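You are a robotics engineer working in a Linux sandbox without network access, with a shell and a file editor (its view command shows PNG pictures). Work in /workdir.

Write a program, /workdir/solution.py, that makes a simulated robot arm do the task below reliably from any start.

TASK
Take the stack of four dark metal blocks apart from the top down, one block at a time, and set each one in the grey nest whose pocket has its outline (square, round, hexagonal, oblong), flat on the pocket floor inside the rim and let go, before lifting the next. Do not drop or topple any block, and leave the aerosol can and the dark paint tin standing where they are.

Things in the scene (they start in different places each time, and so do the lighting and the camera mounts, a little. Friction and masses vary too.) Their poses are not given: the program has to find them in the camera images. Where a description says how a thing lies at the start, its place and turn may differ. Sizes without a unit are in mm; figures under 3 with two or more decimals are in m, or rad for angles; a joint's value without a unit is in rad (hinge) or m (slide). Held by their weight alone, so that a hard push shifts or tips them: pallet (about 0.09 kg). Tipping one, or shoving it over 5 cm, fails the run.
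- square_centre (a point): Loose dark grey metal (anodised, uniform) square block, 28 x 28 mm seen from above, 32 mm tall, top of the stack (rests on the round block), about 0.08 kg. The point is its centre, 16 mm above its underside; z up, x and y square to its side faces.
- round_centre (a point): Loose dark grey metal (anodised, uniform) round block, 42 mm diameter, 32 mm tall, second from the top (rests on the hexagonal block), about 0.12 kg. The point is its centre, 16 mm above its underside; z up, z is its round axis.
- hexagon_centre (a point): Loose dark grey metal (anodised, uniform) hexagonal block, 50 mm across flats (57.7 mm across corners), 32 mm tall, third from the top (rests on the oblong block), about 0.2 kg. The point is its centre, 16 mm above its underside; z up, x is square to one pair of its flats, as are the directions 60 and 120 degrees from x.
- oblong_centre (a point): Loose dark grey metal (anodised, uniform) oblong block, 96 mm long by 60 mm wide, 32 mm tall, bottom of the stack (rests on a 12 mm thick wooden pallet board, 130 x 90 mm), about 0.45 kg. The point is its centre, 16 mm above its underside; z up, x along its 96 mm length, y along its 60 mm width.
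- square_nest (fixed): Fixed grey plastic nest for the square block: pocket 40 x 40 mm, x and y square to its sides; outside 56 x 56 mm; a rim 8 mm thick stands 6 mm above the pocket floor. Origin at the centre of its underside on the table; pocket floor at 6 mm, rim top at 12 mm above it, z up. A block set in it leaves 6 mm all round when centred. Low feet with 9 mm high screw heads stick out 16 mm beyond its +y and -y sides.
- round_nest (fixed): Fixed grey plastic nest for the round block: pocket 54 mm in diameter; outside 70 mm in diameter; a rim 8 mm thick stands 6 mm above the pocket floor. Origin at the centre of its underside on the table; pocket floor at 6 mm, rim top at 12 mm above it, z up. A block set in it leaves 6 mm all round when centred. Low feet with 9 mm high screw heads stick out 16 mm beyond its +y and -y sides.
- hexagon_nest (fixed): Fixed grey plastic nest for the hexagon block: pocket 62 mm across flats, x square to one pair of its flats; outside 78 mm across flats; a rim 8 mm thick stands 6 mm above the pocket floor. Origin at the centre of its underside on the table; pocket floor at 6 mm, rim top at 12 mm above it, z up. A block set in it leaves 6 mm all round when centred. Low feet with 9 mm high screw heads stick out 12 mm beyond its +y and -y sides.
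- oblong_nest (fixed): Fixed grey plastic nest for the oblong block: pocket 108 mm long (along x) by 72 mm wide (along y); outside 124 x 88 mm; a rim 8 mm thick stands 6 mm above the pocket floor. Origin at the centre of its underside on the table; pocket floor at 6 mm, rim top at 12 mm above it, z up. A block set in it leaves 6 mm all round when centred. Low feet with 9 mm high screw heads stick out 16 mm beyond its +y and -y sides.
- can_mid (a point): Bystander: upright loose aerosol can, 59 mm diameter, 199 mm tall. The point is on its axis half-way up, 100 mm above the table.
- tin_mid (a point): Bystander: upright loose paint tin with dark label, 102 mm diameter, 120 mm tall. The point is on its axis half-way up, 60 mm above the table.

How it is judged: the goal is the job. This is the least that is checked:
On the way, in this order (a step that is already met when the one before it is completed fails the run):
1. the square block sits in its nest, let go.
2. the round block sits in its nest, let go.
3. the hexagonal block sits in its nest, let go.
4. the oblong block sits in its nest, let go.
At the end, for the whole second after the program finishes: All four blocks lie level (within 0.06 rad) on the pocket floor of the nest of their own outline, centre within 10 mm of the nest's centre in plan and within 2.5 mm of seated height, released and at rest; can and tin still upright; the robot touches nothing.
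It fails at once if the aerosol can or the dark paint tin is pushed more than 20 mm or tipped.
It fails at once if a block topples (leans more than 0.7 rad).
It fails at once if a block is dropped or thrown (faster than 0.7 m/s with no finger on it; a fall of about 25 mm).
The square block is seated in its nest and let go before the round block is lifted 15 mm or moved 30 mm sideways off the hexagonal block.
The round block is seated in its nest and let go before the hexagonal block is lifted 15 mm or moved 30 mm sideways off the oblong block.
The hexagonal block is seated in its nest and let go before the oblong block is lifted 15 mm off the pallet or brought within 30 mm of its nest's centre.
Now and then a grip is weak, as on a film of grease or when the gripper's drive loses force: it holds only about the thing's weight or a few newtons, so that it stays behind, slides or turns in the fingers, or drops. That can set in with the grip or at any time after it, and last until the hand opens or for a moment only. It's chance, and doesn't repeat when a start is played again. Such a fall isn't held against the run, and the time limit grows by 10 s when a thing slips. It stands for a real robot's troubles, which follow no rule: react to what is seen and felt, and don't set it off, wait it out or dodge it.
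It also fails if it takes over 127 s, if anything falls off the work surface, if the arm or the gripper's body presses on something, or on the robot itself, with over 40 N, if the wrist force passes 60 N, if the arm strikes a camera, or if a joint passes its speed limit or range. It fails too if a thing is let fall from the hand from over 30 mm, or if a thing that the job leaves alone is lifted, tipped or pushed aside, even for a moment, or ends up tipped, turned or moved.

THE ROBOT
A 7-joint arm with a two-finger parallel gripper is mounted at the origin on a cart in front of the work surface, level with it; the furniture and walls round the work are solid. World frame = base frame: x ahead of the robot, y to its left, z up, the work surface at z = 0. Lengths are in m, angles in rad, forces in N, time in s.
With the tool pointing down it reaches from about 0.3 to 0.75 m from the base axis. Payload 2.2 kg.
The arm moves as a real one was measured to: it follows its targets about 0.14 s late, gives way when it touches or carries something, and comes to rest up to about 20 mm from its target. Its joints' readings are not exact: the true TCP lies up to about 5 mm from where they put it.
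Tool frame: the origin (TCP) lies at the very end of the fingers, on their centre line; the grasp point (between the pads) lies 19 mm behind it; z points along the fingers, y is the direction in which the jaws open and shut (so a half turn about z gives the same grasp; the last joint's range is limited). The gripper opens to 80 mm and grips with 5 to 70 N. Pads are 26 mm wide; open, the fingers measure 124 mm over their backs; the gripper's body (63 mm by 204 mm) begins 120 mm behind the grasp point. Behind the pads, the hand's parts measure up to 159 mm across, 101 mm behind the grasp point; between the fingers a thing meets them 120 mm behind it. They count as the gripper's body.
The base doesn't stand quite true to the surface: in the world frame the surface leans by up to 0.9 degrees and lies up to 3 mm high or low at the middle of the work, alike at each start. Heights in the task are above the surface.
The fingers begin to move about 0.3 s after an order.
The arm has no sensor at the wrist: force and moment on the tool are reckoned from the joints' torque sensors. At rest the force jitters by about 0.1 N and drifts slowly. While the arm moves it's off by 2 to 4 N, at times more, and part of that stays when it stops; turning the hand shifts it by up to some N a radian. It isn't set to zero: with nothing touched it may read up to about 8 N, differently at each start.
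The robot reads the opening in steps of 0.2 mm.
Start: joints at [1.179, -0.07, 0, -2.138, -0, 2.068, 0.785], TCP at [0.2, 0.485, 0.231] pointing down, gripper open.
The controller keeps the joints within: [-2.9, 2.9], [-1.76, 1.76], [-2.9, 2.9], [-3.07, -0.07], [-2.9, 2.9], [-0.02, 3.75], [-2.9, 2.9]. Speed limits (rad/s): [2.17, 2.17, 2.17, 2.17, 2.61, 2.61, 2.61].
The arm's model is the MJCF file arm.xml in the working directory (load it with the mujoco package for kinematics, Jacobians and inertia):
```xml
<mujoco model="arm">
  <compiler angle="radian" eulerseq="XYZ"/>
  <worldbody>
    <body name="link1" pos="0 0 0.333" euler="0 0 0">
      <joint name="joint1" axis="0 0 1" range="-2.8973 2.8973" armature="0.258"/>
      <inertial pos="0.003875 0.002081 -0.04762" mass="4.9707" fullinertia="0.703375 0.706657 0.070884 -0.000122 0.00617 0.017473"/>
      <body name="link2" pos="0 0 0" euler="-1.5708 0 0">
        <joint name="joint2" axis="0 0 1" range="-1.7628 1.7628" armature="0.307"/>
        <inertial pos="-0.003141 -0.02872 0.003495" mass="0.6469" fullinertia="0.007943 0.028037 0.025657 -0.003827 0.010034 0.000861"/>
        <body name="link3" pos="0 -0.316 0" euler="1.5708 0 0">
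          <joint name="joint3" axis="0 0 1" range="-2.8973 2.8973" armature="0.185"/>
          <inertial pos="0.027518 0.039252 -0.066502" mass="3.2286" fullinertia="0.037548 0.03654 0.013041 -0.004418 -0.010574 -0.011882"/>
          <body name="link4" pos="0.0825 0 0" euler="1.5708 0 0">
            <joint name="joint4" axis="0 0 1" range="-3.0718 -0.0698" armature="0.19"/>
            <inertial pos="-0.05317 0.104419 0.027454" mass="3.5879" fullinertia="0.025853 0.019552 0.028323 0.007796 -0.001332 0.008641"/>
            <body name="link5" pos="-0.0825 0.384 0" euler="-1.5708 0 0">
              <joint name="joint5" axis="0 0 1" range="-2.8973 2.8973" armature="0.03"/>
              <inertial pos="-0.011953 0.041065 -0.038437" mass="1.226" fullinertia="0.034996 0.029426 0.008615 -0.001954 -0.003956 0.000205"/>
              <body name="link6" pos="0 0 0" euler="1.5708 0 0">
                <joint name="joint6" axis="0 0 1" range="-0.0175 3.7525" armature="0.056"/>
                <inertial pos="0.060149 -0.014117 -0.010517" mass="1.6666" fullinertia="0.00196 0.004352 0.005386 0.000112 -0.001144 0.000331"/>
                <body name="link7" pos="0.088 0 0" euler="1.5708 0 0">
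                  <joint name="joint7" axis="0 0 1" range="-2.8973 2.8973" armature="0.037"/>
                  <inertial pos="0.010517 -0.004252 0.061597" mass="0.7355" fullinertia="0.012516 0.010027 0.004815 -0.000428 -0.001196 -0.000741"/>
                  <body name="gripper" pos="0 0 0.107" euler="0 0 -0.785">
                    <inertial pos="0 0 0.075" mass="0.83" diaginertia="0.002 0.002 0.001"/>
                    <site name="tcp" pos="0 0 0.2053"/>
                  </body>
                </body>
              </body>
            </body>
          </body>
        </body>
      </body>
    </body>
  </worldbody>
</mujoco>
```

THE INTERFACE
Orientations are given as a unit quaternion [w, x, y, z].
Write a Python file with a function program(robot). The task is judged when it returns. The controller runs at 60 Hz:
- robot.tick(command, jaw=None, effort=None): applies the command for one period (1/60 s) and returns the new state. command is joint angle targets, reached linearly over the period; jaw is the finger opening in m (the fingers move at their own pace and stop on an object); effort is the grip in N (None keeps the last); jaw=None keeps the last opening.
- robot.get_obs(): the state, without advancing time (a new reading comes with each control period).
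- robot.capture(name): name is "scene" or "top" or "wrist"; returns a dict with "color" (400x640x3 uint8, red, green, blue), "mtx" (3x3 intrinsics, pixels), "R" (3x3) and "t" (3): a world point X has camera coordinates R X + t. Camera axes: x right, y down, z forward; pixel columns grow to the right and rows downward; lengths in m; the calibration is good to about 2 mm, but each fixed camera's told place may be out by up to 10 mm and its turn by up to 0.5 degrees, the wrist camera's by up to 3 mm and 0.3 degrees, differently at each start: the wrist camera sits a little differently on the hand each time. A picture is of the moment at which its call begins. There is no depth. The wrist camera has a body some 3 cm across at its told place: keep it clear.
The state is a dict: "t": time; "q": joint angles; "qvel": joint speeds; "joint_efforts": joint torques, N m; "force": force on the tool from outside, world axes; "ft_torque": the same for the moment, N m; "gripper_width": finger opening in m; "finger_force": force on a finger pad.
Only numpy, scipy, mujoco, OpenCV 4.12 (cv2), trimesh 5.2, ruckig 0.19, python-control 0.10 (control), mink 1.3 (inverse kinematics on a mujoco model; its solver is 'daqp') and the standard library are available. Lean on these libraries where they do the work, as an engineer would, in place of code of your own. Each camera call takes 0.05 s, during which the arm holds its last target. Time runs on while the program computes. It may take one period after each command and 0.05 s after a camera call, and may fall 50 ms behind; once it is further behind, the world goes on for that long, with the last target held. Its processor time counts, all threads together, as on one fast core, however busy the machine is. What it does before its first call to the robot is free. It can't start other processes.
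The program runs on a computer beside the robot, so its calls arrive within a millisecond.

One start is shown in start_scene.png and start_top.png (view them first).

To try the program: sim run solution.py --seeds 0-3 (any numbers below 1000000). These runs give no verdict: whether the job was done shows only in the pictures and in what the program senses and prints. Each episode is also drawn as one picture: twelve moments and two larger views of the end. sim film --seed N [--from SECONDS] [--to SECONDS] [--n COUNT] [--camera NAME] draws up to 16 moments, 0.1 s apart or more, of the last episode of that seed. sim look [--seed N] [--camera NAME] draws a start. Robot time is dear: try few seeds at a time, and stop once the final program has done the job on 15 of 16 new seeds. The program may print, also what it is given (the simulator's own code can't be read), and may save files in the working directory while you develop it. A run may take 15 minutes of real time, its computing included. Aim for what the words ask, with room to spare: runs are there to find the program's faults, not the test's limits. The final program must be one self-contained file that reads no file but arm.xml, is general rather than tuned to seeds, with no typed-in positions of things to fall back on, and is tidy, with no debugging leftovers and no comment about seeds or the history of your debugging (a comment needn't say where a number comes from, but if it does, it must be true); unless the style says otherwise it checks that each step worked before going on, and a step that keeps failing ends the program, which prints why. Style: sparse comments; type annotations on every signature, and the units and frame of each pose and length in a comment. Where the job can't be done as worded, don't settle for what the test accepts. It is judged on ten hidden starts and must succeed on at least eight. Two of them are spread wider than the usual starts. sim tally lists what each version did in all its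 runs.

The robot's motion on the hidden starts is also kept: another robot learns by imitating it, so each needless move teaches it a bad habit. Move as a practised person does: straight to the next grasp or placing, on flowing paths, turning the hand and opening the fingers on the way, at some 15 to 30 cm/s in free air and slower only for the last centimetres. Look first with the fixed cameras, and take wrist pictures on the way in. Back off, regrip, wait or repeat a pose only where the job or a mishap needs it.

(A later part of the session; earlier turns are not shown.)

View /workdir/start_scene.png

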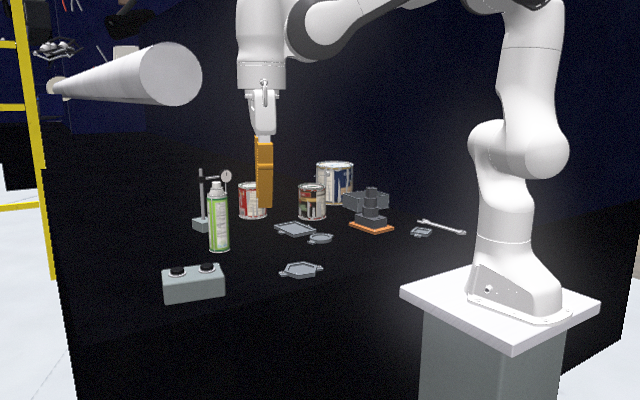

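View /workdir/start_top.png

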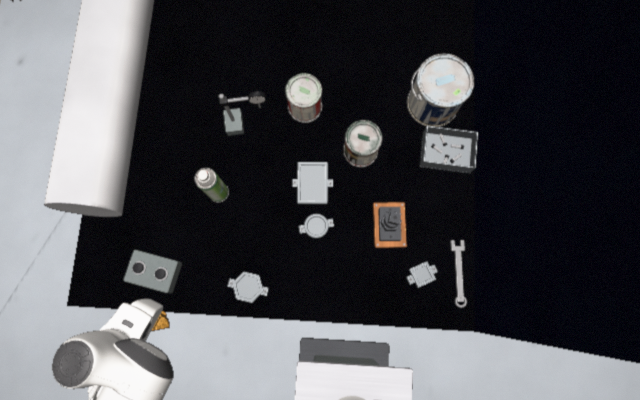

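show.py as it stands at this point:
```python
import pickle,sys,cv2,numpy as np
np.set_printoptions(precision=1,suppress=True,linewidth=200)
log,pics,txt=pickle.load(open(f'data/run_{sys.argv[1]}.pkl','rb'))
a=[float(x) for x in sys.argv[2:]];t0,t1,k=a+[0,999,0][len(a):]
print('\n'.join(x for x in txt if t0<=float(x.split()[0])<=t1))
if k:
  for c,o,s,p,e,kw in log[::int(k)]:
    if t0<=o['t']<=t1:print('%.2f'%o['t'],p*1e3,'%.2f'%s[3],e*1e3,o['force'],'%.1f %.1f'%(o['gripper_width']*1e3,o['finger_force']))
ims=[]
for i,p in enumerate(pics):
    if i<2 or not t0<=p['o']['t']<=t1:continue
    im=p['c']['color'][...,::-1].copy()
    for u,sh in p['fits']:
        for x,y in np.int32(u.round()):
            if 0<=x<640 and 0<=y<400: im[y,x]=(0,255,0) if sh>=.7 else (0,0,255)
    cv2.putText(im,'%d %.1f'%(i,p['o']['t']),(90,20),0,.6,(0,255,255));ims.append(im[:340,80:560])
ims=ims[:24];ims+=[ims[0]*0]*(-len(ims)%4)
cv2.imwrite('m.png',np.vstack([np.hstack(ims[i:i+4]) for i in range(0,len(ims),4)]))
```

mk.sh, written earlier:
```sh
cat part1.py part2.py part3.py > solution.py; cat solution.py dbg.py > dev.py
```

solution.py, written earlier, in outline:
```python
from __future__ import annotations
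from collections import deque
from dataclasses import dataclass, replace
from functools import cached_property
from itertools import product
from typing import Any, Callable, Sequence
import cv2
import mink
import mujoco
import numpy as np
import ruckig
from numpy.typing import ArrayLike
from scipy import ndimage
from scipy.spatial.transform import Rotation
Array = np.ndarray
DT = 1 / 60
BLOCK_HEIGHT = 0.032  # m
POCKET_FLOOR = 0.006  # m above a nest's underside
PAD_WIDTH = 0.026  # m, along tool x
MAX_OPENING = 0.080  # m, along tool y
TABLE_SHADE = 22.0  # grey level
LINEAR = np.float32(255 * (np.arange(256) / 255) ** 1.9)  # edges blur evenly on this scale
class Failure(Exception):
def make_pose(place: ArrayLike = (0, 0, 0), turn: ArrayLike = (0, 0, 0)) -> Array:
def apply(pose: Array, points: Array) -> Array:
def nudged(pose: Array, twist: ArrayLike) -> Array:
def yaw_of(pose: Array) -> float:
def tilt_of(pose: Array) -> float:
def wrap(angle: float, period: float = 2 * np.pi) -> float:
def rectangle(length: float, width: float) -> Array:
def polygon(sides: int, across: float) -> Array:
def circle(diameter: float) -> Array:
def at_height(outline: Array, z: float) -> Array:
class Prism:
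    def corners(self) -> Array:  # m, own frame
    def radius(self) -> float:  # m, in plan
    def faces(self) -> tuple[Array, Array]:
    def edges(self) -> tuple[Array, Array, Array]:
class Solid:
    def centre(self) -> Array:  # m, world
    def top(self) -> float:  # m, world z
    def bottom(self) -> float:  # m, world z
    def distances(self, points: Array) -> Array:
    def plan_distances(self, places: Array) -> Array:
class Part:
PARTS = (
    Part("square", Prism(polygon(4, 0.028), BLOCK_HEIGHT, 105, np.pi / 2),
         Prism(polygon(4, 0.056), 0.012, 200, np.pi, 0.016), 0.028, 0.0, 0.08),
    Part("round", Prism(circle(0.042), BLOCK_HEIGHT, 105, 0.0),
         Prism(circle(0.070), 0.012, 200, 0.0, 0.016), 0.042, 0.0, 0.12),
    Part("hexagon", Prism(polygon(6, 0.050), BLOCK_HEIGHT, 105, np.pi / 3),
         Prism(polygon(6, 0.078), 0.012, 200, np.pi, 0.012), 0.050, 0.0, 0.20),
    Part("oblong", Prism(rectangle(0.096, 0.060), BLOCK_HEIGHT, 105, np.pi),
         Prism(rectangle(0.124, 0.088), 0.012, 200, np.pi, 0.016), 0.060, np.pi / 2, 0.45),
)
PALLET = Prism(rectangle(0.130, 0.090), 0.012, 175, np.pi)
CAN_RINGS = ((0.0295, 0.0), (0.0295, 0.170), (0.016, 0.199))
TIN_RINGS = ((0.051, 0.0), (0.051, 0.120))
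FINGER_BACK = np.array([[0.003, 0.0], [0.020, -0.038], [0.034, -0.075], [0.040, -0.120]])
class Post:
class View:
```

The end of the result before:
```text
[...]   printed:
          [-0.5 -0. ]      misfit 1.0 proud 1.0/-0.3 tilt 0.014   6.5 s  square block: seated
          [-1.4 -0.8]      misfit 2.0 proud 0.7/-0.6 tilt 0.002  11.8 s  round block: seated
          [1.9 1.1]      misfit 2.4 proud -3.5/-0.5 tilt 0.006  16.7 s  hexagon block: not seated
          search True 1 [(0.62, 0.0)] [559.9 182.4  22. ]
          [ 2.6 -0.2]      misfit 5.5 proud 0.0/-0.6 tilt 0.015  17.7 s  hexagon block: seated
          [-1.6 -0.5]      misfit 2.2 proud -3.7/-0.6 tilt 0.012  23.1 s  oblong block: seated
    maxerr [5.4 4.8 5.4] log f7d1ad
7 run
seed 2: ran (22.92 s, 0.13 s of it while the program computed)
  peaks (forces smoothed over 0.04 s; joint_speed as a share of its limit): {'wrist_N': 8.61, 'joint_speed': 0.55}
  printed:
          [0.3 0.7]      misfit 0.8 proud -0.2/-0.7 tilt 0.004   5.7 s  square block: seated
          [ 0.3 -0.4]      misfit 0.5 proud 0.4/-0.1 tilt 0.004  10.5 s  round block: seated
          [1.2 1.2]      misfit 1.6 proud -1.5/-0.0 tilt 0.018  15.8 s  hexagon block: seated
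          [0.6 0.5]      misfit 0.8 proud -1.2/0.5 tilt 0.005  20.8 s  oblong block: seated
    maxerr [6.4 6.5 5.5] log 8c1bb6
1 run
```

```bash
cd /workdir; python - <<'E'
import pickle,numpy as np
np.set_printoptions(precision=2,suppress=True,linewidth=200)
log,_,_=pickle.load(open('data/run_501530.pkl','rb'))
for c,o,s,p,e,k in log[::4]:
    if np.abs(e).max()>.008 or np.abs(o['qvel']).max()>1.6: print('%.2f'%o['t'],s,e*1e3,o['q'],o['qvel'])
E
python show.py f7d1ad 12 23.5; python show.py f7d1ad 15.5 17.0 5|tail -16;python show.py f7d1ad 12 23.5 >/dev/null
```

View /workdir/m.png

```text
1.57 [0.48 0.36 0.19 1.84 0.   0.  ] [-3.38  1.63  0.64] [ 0.67  0.16 -0.02 -1.95 -0.    2.11 -0.33] [-0.43  0.42  0.02  0.44 -0.    0.   -1.7 ]
1.63 [0.5  0.35 0.19 1.93 0.   0.  ] [-3.09  1.79  0.76] [ 0.64  0.19 -0.01 -1.91  0.    2.11 -0.44] [-0.43  0.44  0.04  0.47  0.   -0.03 -1.75]
17.07 [ 0.59  0.22  0.09  0.44 -0.49 -0.  ] [ 0.08 -5.46  1.09] [ 0.4   0.2  -0.01 -2.4   0.6   3.08  0.12] [ 0.78  0.19 -0.28 -0.09 -1.08  0.59  1.94]
17.13 [ 0.59  0.23  0.09  0.41 -0.5  -0.  ] [ 0.26 -5.    1.06] [ 0.45  0.21 -0.03 -2.41  0.52  3.12  0.26] [ 0.81  0.19 -0.47 -0.07 -1.33  0.46  2.04]
17.20 [ 0.59  0.25  0.09  0.38 -0.51 -0.  ] [ 0.32 -4.37  1.01] [ 0.51  0.23 -0.07 -2.41  0.43  3.14  0.39] [ 0.96  0.2  -0.7  -0.03 -1.38  0.35  2.  ]
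17.32 [ 0.58  0.28  0.08  0.32 -0.53 -0.  ] [-0.19 -4.2   1.02] [ 0.65  0.25 -0.18 -2.41  0.28  3.18  0.62] [ 1.49  0.3  -1.22  0.07 -1.11  0.2   1.84]
17.38 [ 0.58  0.3   0.08  0.3  -0.54 -0.  ] [-0.62 -4.98  0.56] [ 0.76  0.28 -0.27 -2.4   0.21  3.19  0.74] [ 1.68  0.39 -1.37  0.16 -0.66  0.16  1.58]
17.45 [ 0.58  0.31  0.07  0.28 -0.54 -0.  ] [-0.54 -5.36  0.37] [ 0.87  0.31 -0.36 -2.39  0.19  3.2   0.83] [ 1.66  0.51 -1.24  0.24 -0.23  0.12  1.22]
17.52 [ 0.58  0.32  0.07  0.27 -0.55 -0.  ] [-0.65 -5.34  0.42] [ 0.98  0.35 -0.43 -2.37  0.18  3.21  0.91] [ 1.62  0.72 -1.1   0.34  0.03  0.13  1.16]
17.70 [ 0.58  0.32  0.04  0.26 -0.55 -0.  ] [ -3.98  19.47 -10.07] [ 1.11  0.51 -0.48 -2.3   0.24  3.27  0.99] [-0.53  0.31  0.67  0.04  0.4   0.29 -0.56]
17.77 [ 0.58  0.32  0.04  0.26 -0.55 -0.  ] [ -7.45  17.66 -14.26] [ 1.06  0.52 -0.43 -2.3   0.27  3.28  0.96] [-0.77 -0.03  0.68  0.    0.47  0.26 -0.51]
17.83 [ 0.58  0.32  0.03  0.26 -0.55 -0.  ] [-2.41 10.3  -8.74] [ 1.01  0.51 -0.39 -2.3   0.3   3.29  0.91] [-0.69 -0.16  0.39  0.    0.5  -0.   -0.79]
17.97 [ 0.58  0.32  0.03  0.26 -0.55 -0.  ] [ 8.64 -9.14  3.42] [ 0.95  0.49 -0.35 -2.3   0.38  3.29  0.82] [-0.2  -0.05  0.26 -0.    0.65  0.   -0.65]
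18.03 [ 0.58  0.32  0.03  0.26 -0.55 -0.  ] [  7.38 -10.36   4.4 ] [ 0.94  0.49 -0.34 -2.3   0.42  3.29  0.78] [ 0.01  0.    0.2  -0.    0.68 -0.01 -0.55]
19.75 [ 0.52  0.07  0.09 -0.03 -0.52  0.  ] [ 2.62  2.48 -1.96] [ 0.77  0.12 -0.34 -2.62  1.18  3.35  0.02] [-0.28 -0.19  0.1   0.14  1.91 -0.07 -1.88]
19.82 [ 0.51  0.05  0.09 -0.05 -0.49  0.  ] [ 2.46  0.12 -1.07] [ 0.78  0.11 -0.36 -2.61  1.33  3.34 -0.12] [ 0.35 -0.16 -0.66  0.15  1.92 -0.32 -2.12]
19.93 [ 0.51  0.02  0.08 -0.09 -0.45  0.  ] [0.71 1.65 1.17] [ 0.85  0.09 -0.5  -2.65  1.28  3.3  -0.1 ] [ 0.83 -0.09 -1.18 -0.53 -1.76 -0.13  1.78]
20.00 [ 0.5   0.01  0.07 -0.1  -0.45  0.  ] [-0.64  6.59  0.95] [ 0.91  0.08 -0.59 -2.68  1.15  3.29  0.02] [ 1.06  0.01 -1.68 -0.4  -2.17 -0.35  1.84]
20.07 [ 0.5  -0.    0.07 -0.11 -0.45  0.  ] [-0.37  9.42  0.58] [ 0.98  0.08 -0.71 -2.7   1.03  3.26  0.12] [ 0.86  0.03 -1.74 -0.29 -1.69 -0.36  1.23]
20.25 [ 0.5  -0.01  0.05 -0.12 -0.45  0.  ] [-1.16 -0.04  0.95] [ 0.79  0.09 -0.57 -2.71  0.97  3.26  0.15] [-1.51  0.12  1.62  0.21  1.04  0.07 -0.85]
20.38 [ 0.5  -0.01  0.04 -0.12 -0.45  0.  ] [-0.2  -1.54  2.79] [ 0.61  0.12 -0.37 -2.66  1.18  3.26 -0.04] [-1.    0.26  1.17  0.51  2.1  -0.01 -1.95]
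20.45 [ 0.5  -0.01  0.03 -0.12 -0.45  0.  ] [ 0.49 -1.63  3.08] [ 0.56  0.14 -0.31 -2.63  1.32  3.26 -0.17] [-0.57  0.27  0.68  0.51  2.01  0.   -1.92]
20.52 [ 0.5  -0.01  0.03 -0.12 -0.45  0.  ] [ 0.81 -1.85  3.08] [ 0.53  0.16 -0.27 -2.59  1.45  3.26 -0.3 ] [-0.31  0.28  0.37  0.52  2.03  0.   -1.97]
20.58 [ 0.5  -0.01  0.03 -0.12 -0.45  0.  ] [ 0.48 -1.78  2.66] [ 0.52  0.18 -0.26 -2.56  1.59  3.26 -0.44] [-0.14  0.29  0.14  0.52  2.   -0.04 -1.99]
20.65 [ 0.5  -0.01  0.03 -0.12 -0.45  0.  ] [-0.06 -1.17  1.95] [ 0.51  0.2  -0.25 -2.52  1.72  3.26 -0.57] [-0.    0.3  -0.05  0.5   1.96 -0.07 -1.99]
20.72 [ 0.5  -0.01  0.03 -0.12 -0.45  0.  ] [-0.55 -0.68  1.35] [ 0.52  0.22 -0.26 -2.49  1.85  3.25 -0.7 ] [ 0.08  0.3  -0.21  0.48  1.93 -0.1  -2.  ]
20.78 [ 0.5  -0.01  0.03 -0.12 -0.45  0.  ] [-0.83 -0.49  0.94] [ 0.52  0.24 -0.28 -2.46  1.98  3.25 -0.83] [ 0.13  0.28 -0.32  0.44  1.9  -0.11 -2.  ]
20.85 [ 0.5  -0.01  0.03 -0.12 -0.45  0.  ] [-0.03 -0.53  1.74] [ 0.52  0.25 -0.3  -2.43  2.1   3.24 -0.97] [-0.25  0.12  0.04  0.4   1.76  0.02 -1.93]
21.63 [ 0.5  -0.01  0.06 -0.12 -0.45  0.  ] [-1.04  0.47 -5.91] [ 0.11  0.21  0.07 -2.35  2.42  3.36 -1.38] [-1.47 -0.22  1.17  0.4   1.55  0.5  -1.96]
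21.70 [ 0.5  -0.01  0.07 -0.12 -0.45  0.  ] [-0.76 -0.02 -5.88] [ 0.04  0.19  0.12 -2.32  2.53  3.39 -1.52] [-0.8  -0.24  0.42  0.37  1.68  0.4  -2.1 ]
13.12 pic15 r79 n70 sh0.73 [701.3   9.2   5.9] yaw0.201 tilt0.000
13.12 pic15 r29 n19 sh0.84 [694.3  15.2  59.9] yaw0.735 tilt0.000
13.47 pic16 r79 n70 sh0.99 [700.4  10.5   5.7] yaw0.210 tilt0.000
13.47 pic16 r29 n88 sh0.32 [699.   11.1  59.7] yaw0.676 tilt0.000
15.08 pic17 r29 n82 sh0.18 [645.3  78.6  96.2] yaw0.629 tilt0.001 inhand [-1.3  0.  -2.5] 0.000
15.08 pic17 r29 n63 sh0.30 [634.5  78.   85.1] yaw0.723 tilt0.622 inhand [-1.3  0.  -2.5] 0.000
15.08 pic17 r45 n30 sh0.87 [556.9 185.   10.1] yaw0.460 tilt0.000 inhand [-1.3  0.  -2.5] 0.000
15.37 pic18 r29 n83 sh0.23 [593.3 142.7  85.8] yaw0.530 tilt0.002 inhand [-1.3  0.  -2.5] 0.000
15.37 pic18 r29 n60 sh0.28 [582.5 142.5  74.8] yaw0.629 tilt0.639 inhand [-1.3  0.  -2.5] 0.000
15.37 pic18 r45 n35 sh0.94 [556.9 183.9   9.5] yaw0.455 tilt0.000 inhand [-1.3  0.  -2.5] 0.000
15.62 pic19 r29 n82 sh0.18 [561.2 180.6  60.6] yaw0.458 tilt0.001 inhand [-1.3  0.  -2.5] 0.000
15.62 pic19 r29 n78 sh0.20 [559.2 180.5  59.2] yaw0.503 tilt0.444 inhand [-1.3  0.  -2.5] 0.000
15.62 pic19 r45 n35 sh0.94 [557.3 182.    8.5] yaw0.464 tilt0.000 inhand [-1.3  0.  -2.5] 0.000
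16.68 pic20 r45 n30 sh0.97 [557.7 181.4   7.9] yaw0.466 tilt0.000
16.68 pic20 r29 n62 sh0.32 [559.6 180.2  23.4] yaw0.465 tilt0.006
17.63 pic21 r79 n32 sh1.00 [699.1  10.6   5.2] yaw0.201 tilt0.000
17.63 pic21 r35 n53 sh1.00 [428.4 195.8   4.3] yaw0.554 tilt0.000
17.63 pic21 r45 n72 sh1.00 [557.  182.5   6. ] yaw0.469 tilt0.000
17.70 pic22 r45 n72 sh1.00 [556.9 182.5   5.4] yaw0.469 tilt0.000
17.70 pic22 r29 n112 sh0.90 [559.5 182.5  20.9] yaw0.137 tilt0.015
18.50 pic23 r79 n84 sh0.76 [702.    8.6   7. ] yaw0.208 tilt0.000
18.50 pic23 r57 n97 sh0.59 [702.   10.1  28.9] yaw0.245 tilt0.000
18.83 pic24 r79 n63 sh0.86 [700.2   9.9   5.4] yaw0.205 tilt0.000
18.83 pic24 r57 n123 sh0.85 [698.9  14.2  27.1] yaw0.233 tilt0.000
21.37 pic25 r57 n94 sh0.93 [449. 249.  82.] yaw-0.090 tilt0.011 inhand [-0.6  0.  -3. ] -0.001
21.65 pic26 r57 n95 sh0.96 [393.5 301.7  74.5] yaw-0.163 tilt0.003 inhand [-1.2 -0.2 -3.2] 0.009
21.65 pic26 r76 n31 sh1.00 [343.6 348.1   9.5] yaw-0.223 tilt0.000 inhand [-1.2 -0.2 -3.2] 0.012
21.92 pic27 r57 n95 sh0.68 [345.9 344.4  58.8] yaw-0.219 tilt0.002 inhand [-1.2 -0.2 -3.2] 0.012
21.92 pic27 r57 n96 sh0.72 [345.7 344.5  56.6] yaw-0.219 tilt0.002 inhand [-1.2 -0.2 -3.2] 0.012
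21.92 pic27 r76 n39 sh0.72 [343.4 348.2   8.3] yaw-0.213 tilt0.000 inhand [-1.2 -0.2 -3.2] 0.012
23.07 pic28 r76 n47 sh1.00 [343.8 346.6   5.5] yaw-0.211 tilt0.000
23.07 pic28 r57 n86 sh0.98 [342.1 347.4  20.9] yaw-0.218 tilt0.012
15.70 [557.2 182.9  47.7] -0.07 [-1.  -0.7  2.5] [ 1.2 -2.5 -0.2] 52.2 34.0
15.78 [557.4 182.   38.6] -0.06 [-1.3  0.   2.2] [ 0.1 -3.9 -1.3] 52.2 34.0
15.87 [557.8 181.9  32.4] -0.06 [-0.9 -0.   1.7] [ 0.1 -1.5  0.5] 52.2 34.0
15.95 [557.8 181.8  27.8] -0.06 [-0.8 -0.1  1.2] [ 0.6 -2.4  1.1] 52.2 34.0
16.03 [557.8 181.8  24.2] -0.06 [-0.8 -0.1  0.8] [ 0.1 -2.7  1.3] 52.2 34.0
16.12 [557.7 181.8  21.2] -0.06 [-0.9 -0.1  0.6] [ 0.4 -2.3  1.3] 52.2 34.0
16.20 [557.7 181.8  18.7] -0.06 [-0.9 -0.1  0.5] [ 0.2 -1.9  0.5] 52.2 34.0
16.28 [557.9 181.9  18.6] -0.06 [-0.7 -0.   1.3] [-1.4 -2.6  3.5] 52.2 34.0
16.37 [557.9 181.9  18.6] -0.06 [-0.7 -0.   1.5] [-1.3 -2.5  3.4] 52.2 34.0
16.45 [557.6 181.8  18.8] -0.06 [-0.9 -0.1 -0. ] [ 0.4 -2.1  0.3] 52.2 34.0
16.53 [557.3 181.7  18.6] -0.06 [-1.4 -0.3 -1.4] [ 0.3 -2.5  0.1] 52.2 34.0
16.62 [557.3 181.7  18.6] -0.06 [-1.3 -0.3 -1.4] [ 0.2 -2.2 -0.1] 52.7 21.9
16.75 [557.3 181.7  18.7] -0.06 [-1.3 -0.2 -1.4] [ 0.4 -2.5  1.8] 62.9 0.0
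16.83 [557.8 181.8  19.7] -0.06 [-1.  -0.1 -2.1] [ 0.9 -2.7  0.6] 71.2 0.0
16.92 [557.9 181.9  25.4] -0.06 [-0.8 -0.1 -3. ] [ 0.9 -3.8 -1.5] 78.1 0.0
17.00 [558.1 182.   36.5] -0.06 [-0.6  0.  -3.4] [-0.4 -3.3 -1. ] 79.7 0.0
```

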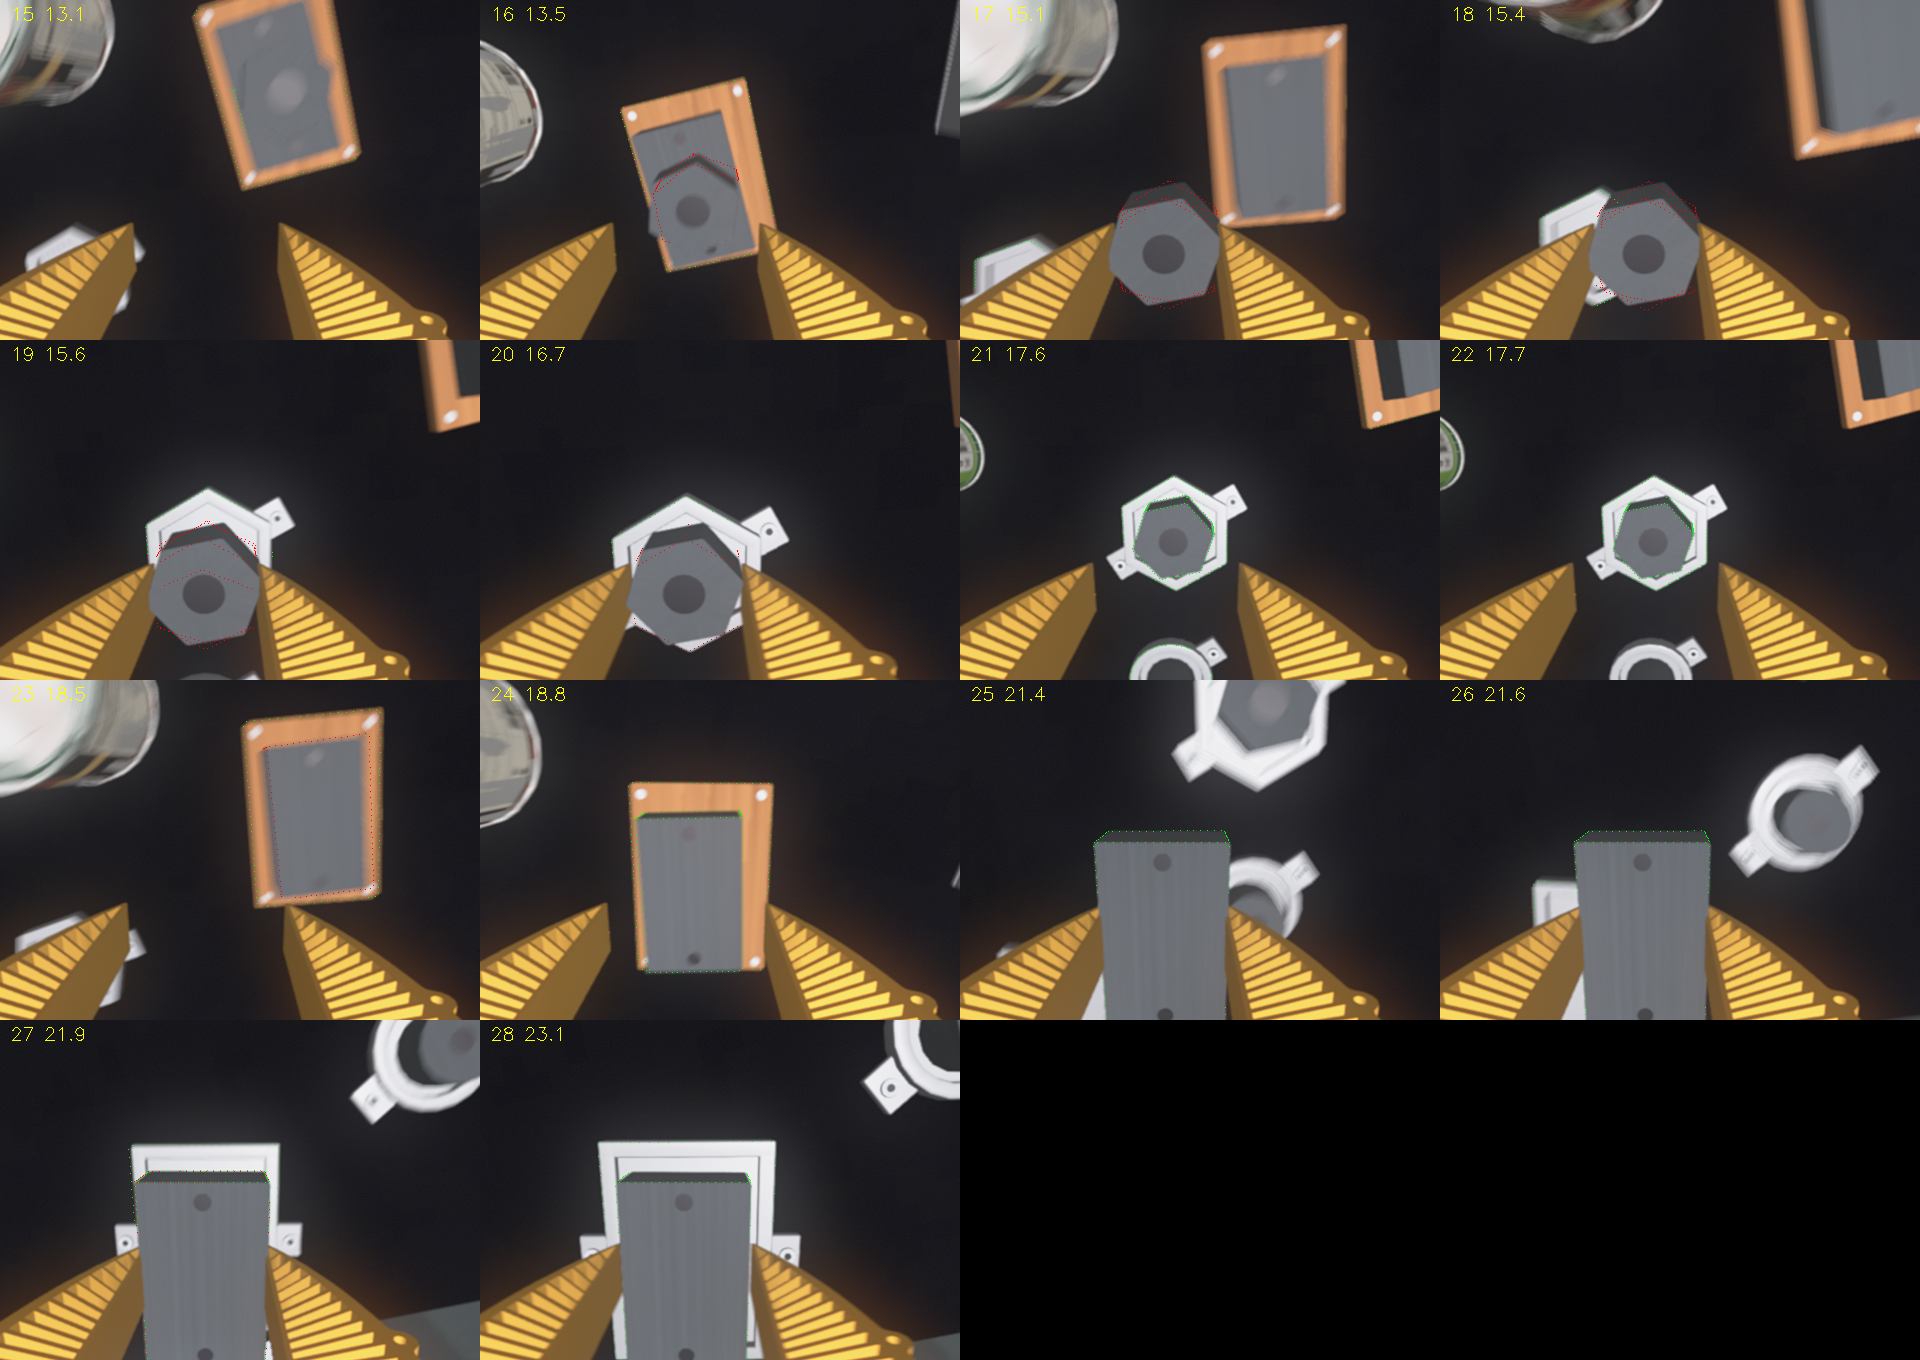

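```bash
cd /workdir; sh mk.sh; cat > t5.py <<'E'
from solution import *
from multiprocessing import Pool
np.set_printoptions(precision=2,suppress=True,linewidth=200)
class R:
    def __init__(s):s.q=np.array([1.179,-.07,0,-2.138,0,2.068,.785]);s.t=0;s.a=None
    def get_obs(s):return dict(t=s.t,q=s.q.copy(),qvel=0*s.q,gripper_width=.08)
    def tick(s,c,**k):s.q=s.a.history[2];s.t+=DT;return s.get_obs()
def f(arg):
    cost,gain,lean=arg;rng=np.random.default_rng(0);out=[]
    for n in range(14):
        r=R();a=r.a=Arm(r);a.elbow_up=mink.PostureTask(a.model,cost=[0,0,cost[0],0,cost[1],0,0],gain=gain);a.elbow_up.set_target(np.zeros(7))
        A=[rng.uniform(.5,.66),rng.uniform(.24,.33),.03,rng.uniform(-.6,.6),lean,0];B=[rng.uniform(.36,.66),rng.uniform(-.2,.15),.02,rng.uniform(-.6,.6),lean,0]
        Q=[];E=[]
        for g in [[.5,0,.02,0,0,0]]+([A,B] if n%2 else [B,A]):
            g=np.array(g);a.follow(timed(np.vstack([a.stance,arch(raised(a.stance,.02),raised(g,.03),np.zeros((1,3)),[],False),g])))
            for _ in range(len(a.path)+30):a.step();Q.append(a.planned.q);E.append(np.linalg.norm(a.tool_at(Q[-1])[:3,3]-a.stance[:3]))
        V=np.abs(np.diff(Q,axis=0));out.append([max(E)*1e3,V[:,:4].max()*60,V[:,4:].max()*60,V[:,[2,4]].sum(),np.abs(np.diff(Q,2,axis=0))[:,:4].max()*3600])
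    return f'{arg} {np.median(out,0)} {np.max(out,0)}'
with Pool(4) as p:print('\n'.join(p.map(f,[(c,g,l) for l in(-.55,-.3) for c,g in[((.02,0),.1),((.02,.02),.01),((.02,.01),.01),((.01,.02),.01),((.01,.01),.01),((.005,.005),.01),((.03,.015),.003),((.01,.01),.04)]])))
E
OMP_NUM_THREADS=1 OPENBLAS_NUM_THREADS=1 python t5.py
```

```text
((0.02, 0), 0.1, -0.55) [28.42  1.6   2.    3.94 46.24] [196.34   1.6    2.     7.79  99.81]
((0.02, 0.02), 0.01, -0.55) [33.81  1.6   2.    4.52 62.47] [ 60.8    1.6    2.     5.95 107.81]
((0.02, 0.01), 0.01, -0.55) [31.36  1.6   2.    4.24 71.52] [ 71.24   1.6    2.     6.33 111.65]
((0.01, 0.02), 0.01, -0.55) [33.91  1.6   2.    4.94 77.  ] [ 76.33   1.6    2.     6.56 127.79]
((0.01, 0.01), 0.01, -0.55) [33.01  1.6   2.    4.87 59.56] [ 62.19   1.6    2.     6.72 132.93]
((0.005, 0.005), 0.01, -0.55) [29.56  1.6   2.    5.17 54.67] [ 98.56   1.6    2.     8.46 159.05]
((0.03, 0.015), 0.003, -0.55) [30.89  1.6   2.    3.99 65.71] [62.89  1.6   2.    6.54 98.59]
((0.01, 0.01), 0.04, -0.55) [33.88  1.6   2.    4.95 75.43] [ 70.56   1.6    2.     7.13 127.48]
((0.02, 0), 0.1, -0.3) [1.39 0.77 1.94 1.83 5.81] [61.49  1.6   2.    4.33 79.65]
((0.02, 0.02), 0.01, -0.3) [0.23 0.8  1.79 2.03 5.68] [75.61  1.6   2.    6.06 62.14]
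((0.02, 0.01), 0.01, -0.3) [0.26 0.77 1.92 2.08 6.46] [59.89  1.6   2.    4.9  83.01]
((0.01, 0.02), 0.01, -0.3) [0.11 0.95 1.52 2.51 5.02] [134.59   1.6    2.     7.22  83.18]
((0.01, 0.01), 0.01, -0.3) [0.12 0.76 1.59 2.31 5.26] [82.3   1.6   2.    6.58 67.99]
((0.005, 0.005), 0.01, -0.3) [0.11 0.76 1.42 2.65 5.52] [15.64  1.6   2.    4.1  85.06]
((0.03, 0.015), 0.003, -0.3) [0.47 0.77 1.93 1.94 6.13] [59.35  1.6   2.    4.42 65.83]
((0.01, 0.01), 0.04, -0.3) [0.18 0.84 1.78 2.38 5.33] [74.23  1.6   2.    6.62 80.81]
```

```bash
cd /workdir; python - <<'E'
s=open('t5.py').read()
a=s.index("for l in(")
s=s[:a]+"for l in(0,-.12,-.24,.24) for c,g in[((.02,0),.1),((.01,.01),.01),((.005,.005),.01),((.005,.005),.03),((.02,.01),.002)]])))\n"
open('t5.py','w').write(s)
E
OMP_NUM_THREADS=1 OPENBLAS_NUM_THREADS=1 python t5.py
```

```text
((0.02, 0), 0.1, 0) [0.04 0.79 0.86 0.15 3.86] [0.06 1.14 1.61 0.18 5.35]
((0.01, 0.01), 0.01, 0) [0.04 0.79 0.91 1.1  3.86] [0.06 1.14 1.55 1.19 5.35]
((0.005, 0.005), 0.01, 0) [0.05 0.79 0.86 1.68 3.86] [0.07 1.15 1.63 1.92 5.35]
((0.005, 0.005), 0.03, 0) [0.04 0.79 0.9  1.48 3.86] [0.06 1.14 1.55 1.6  5.35]
((0.02, 0.01), 0.002, 0) [0.04 0.79 0.9  0.62 3.86] [0.06 1.14 1.57 0.71 5.35]
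((0.02, 0), 0.1, -0.12) [0.04 0.76 0.98 0.4  3.57] [0.06 1.09 1.93 0.69 5.87]
((0.01, 0.01), 0.01, -0.12) [0.04 0.76 1.06 1.24 3.57] [0.07 1.09 1.89 1.48 5.88]
((0.005, 0.005), 0.01, -0.12) [0.04 0.76 0.99 1.91 3.57] [0.08 1.09 1.97 2.03 6.02]
((0.005, 0.005), 0.03, -0.12) [0.04 0.76 1.03 1.64 3.57] [0.07 1.09 1.91 1.84 5.88]
((0.02, 0.01), 0.002, -0.12) [0.04 0.76 1.03 0.77 3.57] [0.06 1.09 1.89 1.01 5.88]
((0.02, 0), 0.1, -0.24) [0.06 0.72 1.21 1.   3.85] [ 6.5   1.26  2.    2.16 15.65]
((0.01, 0.01), 0.01, -0.24) [0.07 0.72 1.27 1.74 4.05] [ 6.49  1.23  2.    3.18 23.65]
((0.005, 0.005), 0.01, -0.24) [0.06 0.73 1.2  2.42 4.04] [ 8.86  1.6   2.    2.76 49.39]
((0.005, 0.005), 0.03, -0.24) [0.06 0.72 1.22 2.06 4.04] [ 6.98  1.6   2.    3.49 26.42]
((0.02, 0.01), 0.002, -0.24) [0.06 0.72 1.24 1.35 4.03] [ 6.69  1.16  2.    2.47 16.72]
((0.02, 0), 0.1, 0.24) [0.06 1.02 0.86 0.45 4.86] [ 5.39  1.6   1.09  0.63 43.68]
((0.01, 0.01), 0.01, 0.24) [0.06 1.02 0.87 1.29 4.85] [ 5.39  1.6   1.09  1.51 43.48]
((0.005, 0.005), 0.01, 0.24) [0.06 1.02 0.86 1.75 4.85] [ 5.49  1.6   1.15  2.08 43.65]
((0.005, 0.005), 0.03, 0.24) [0.06 1.02 0.87 1.63 4.85] [ 5.4   1.6   1.11  1.85 43.26]
((0.02, 0.01), 0.002, 0.24) [0.06 1.02 0.87 0.86 4.86] [ 5.39  1.6   1.09  1.09 43.89]
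```

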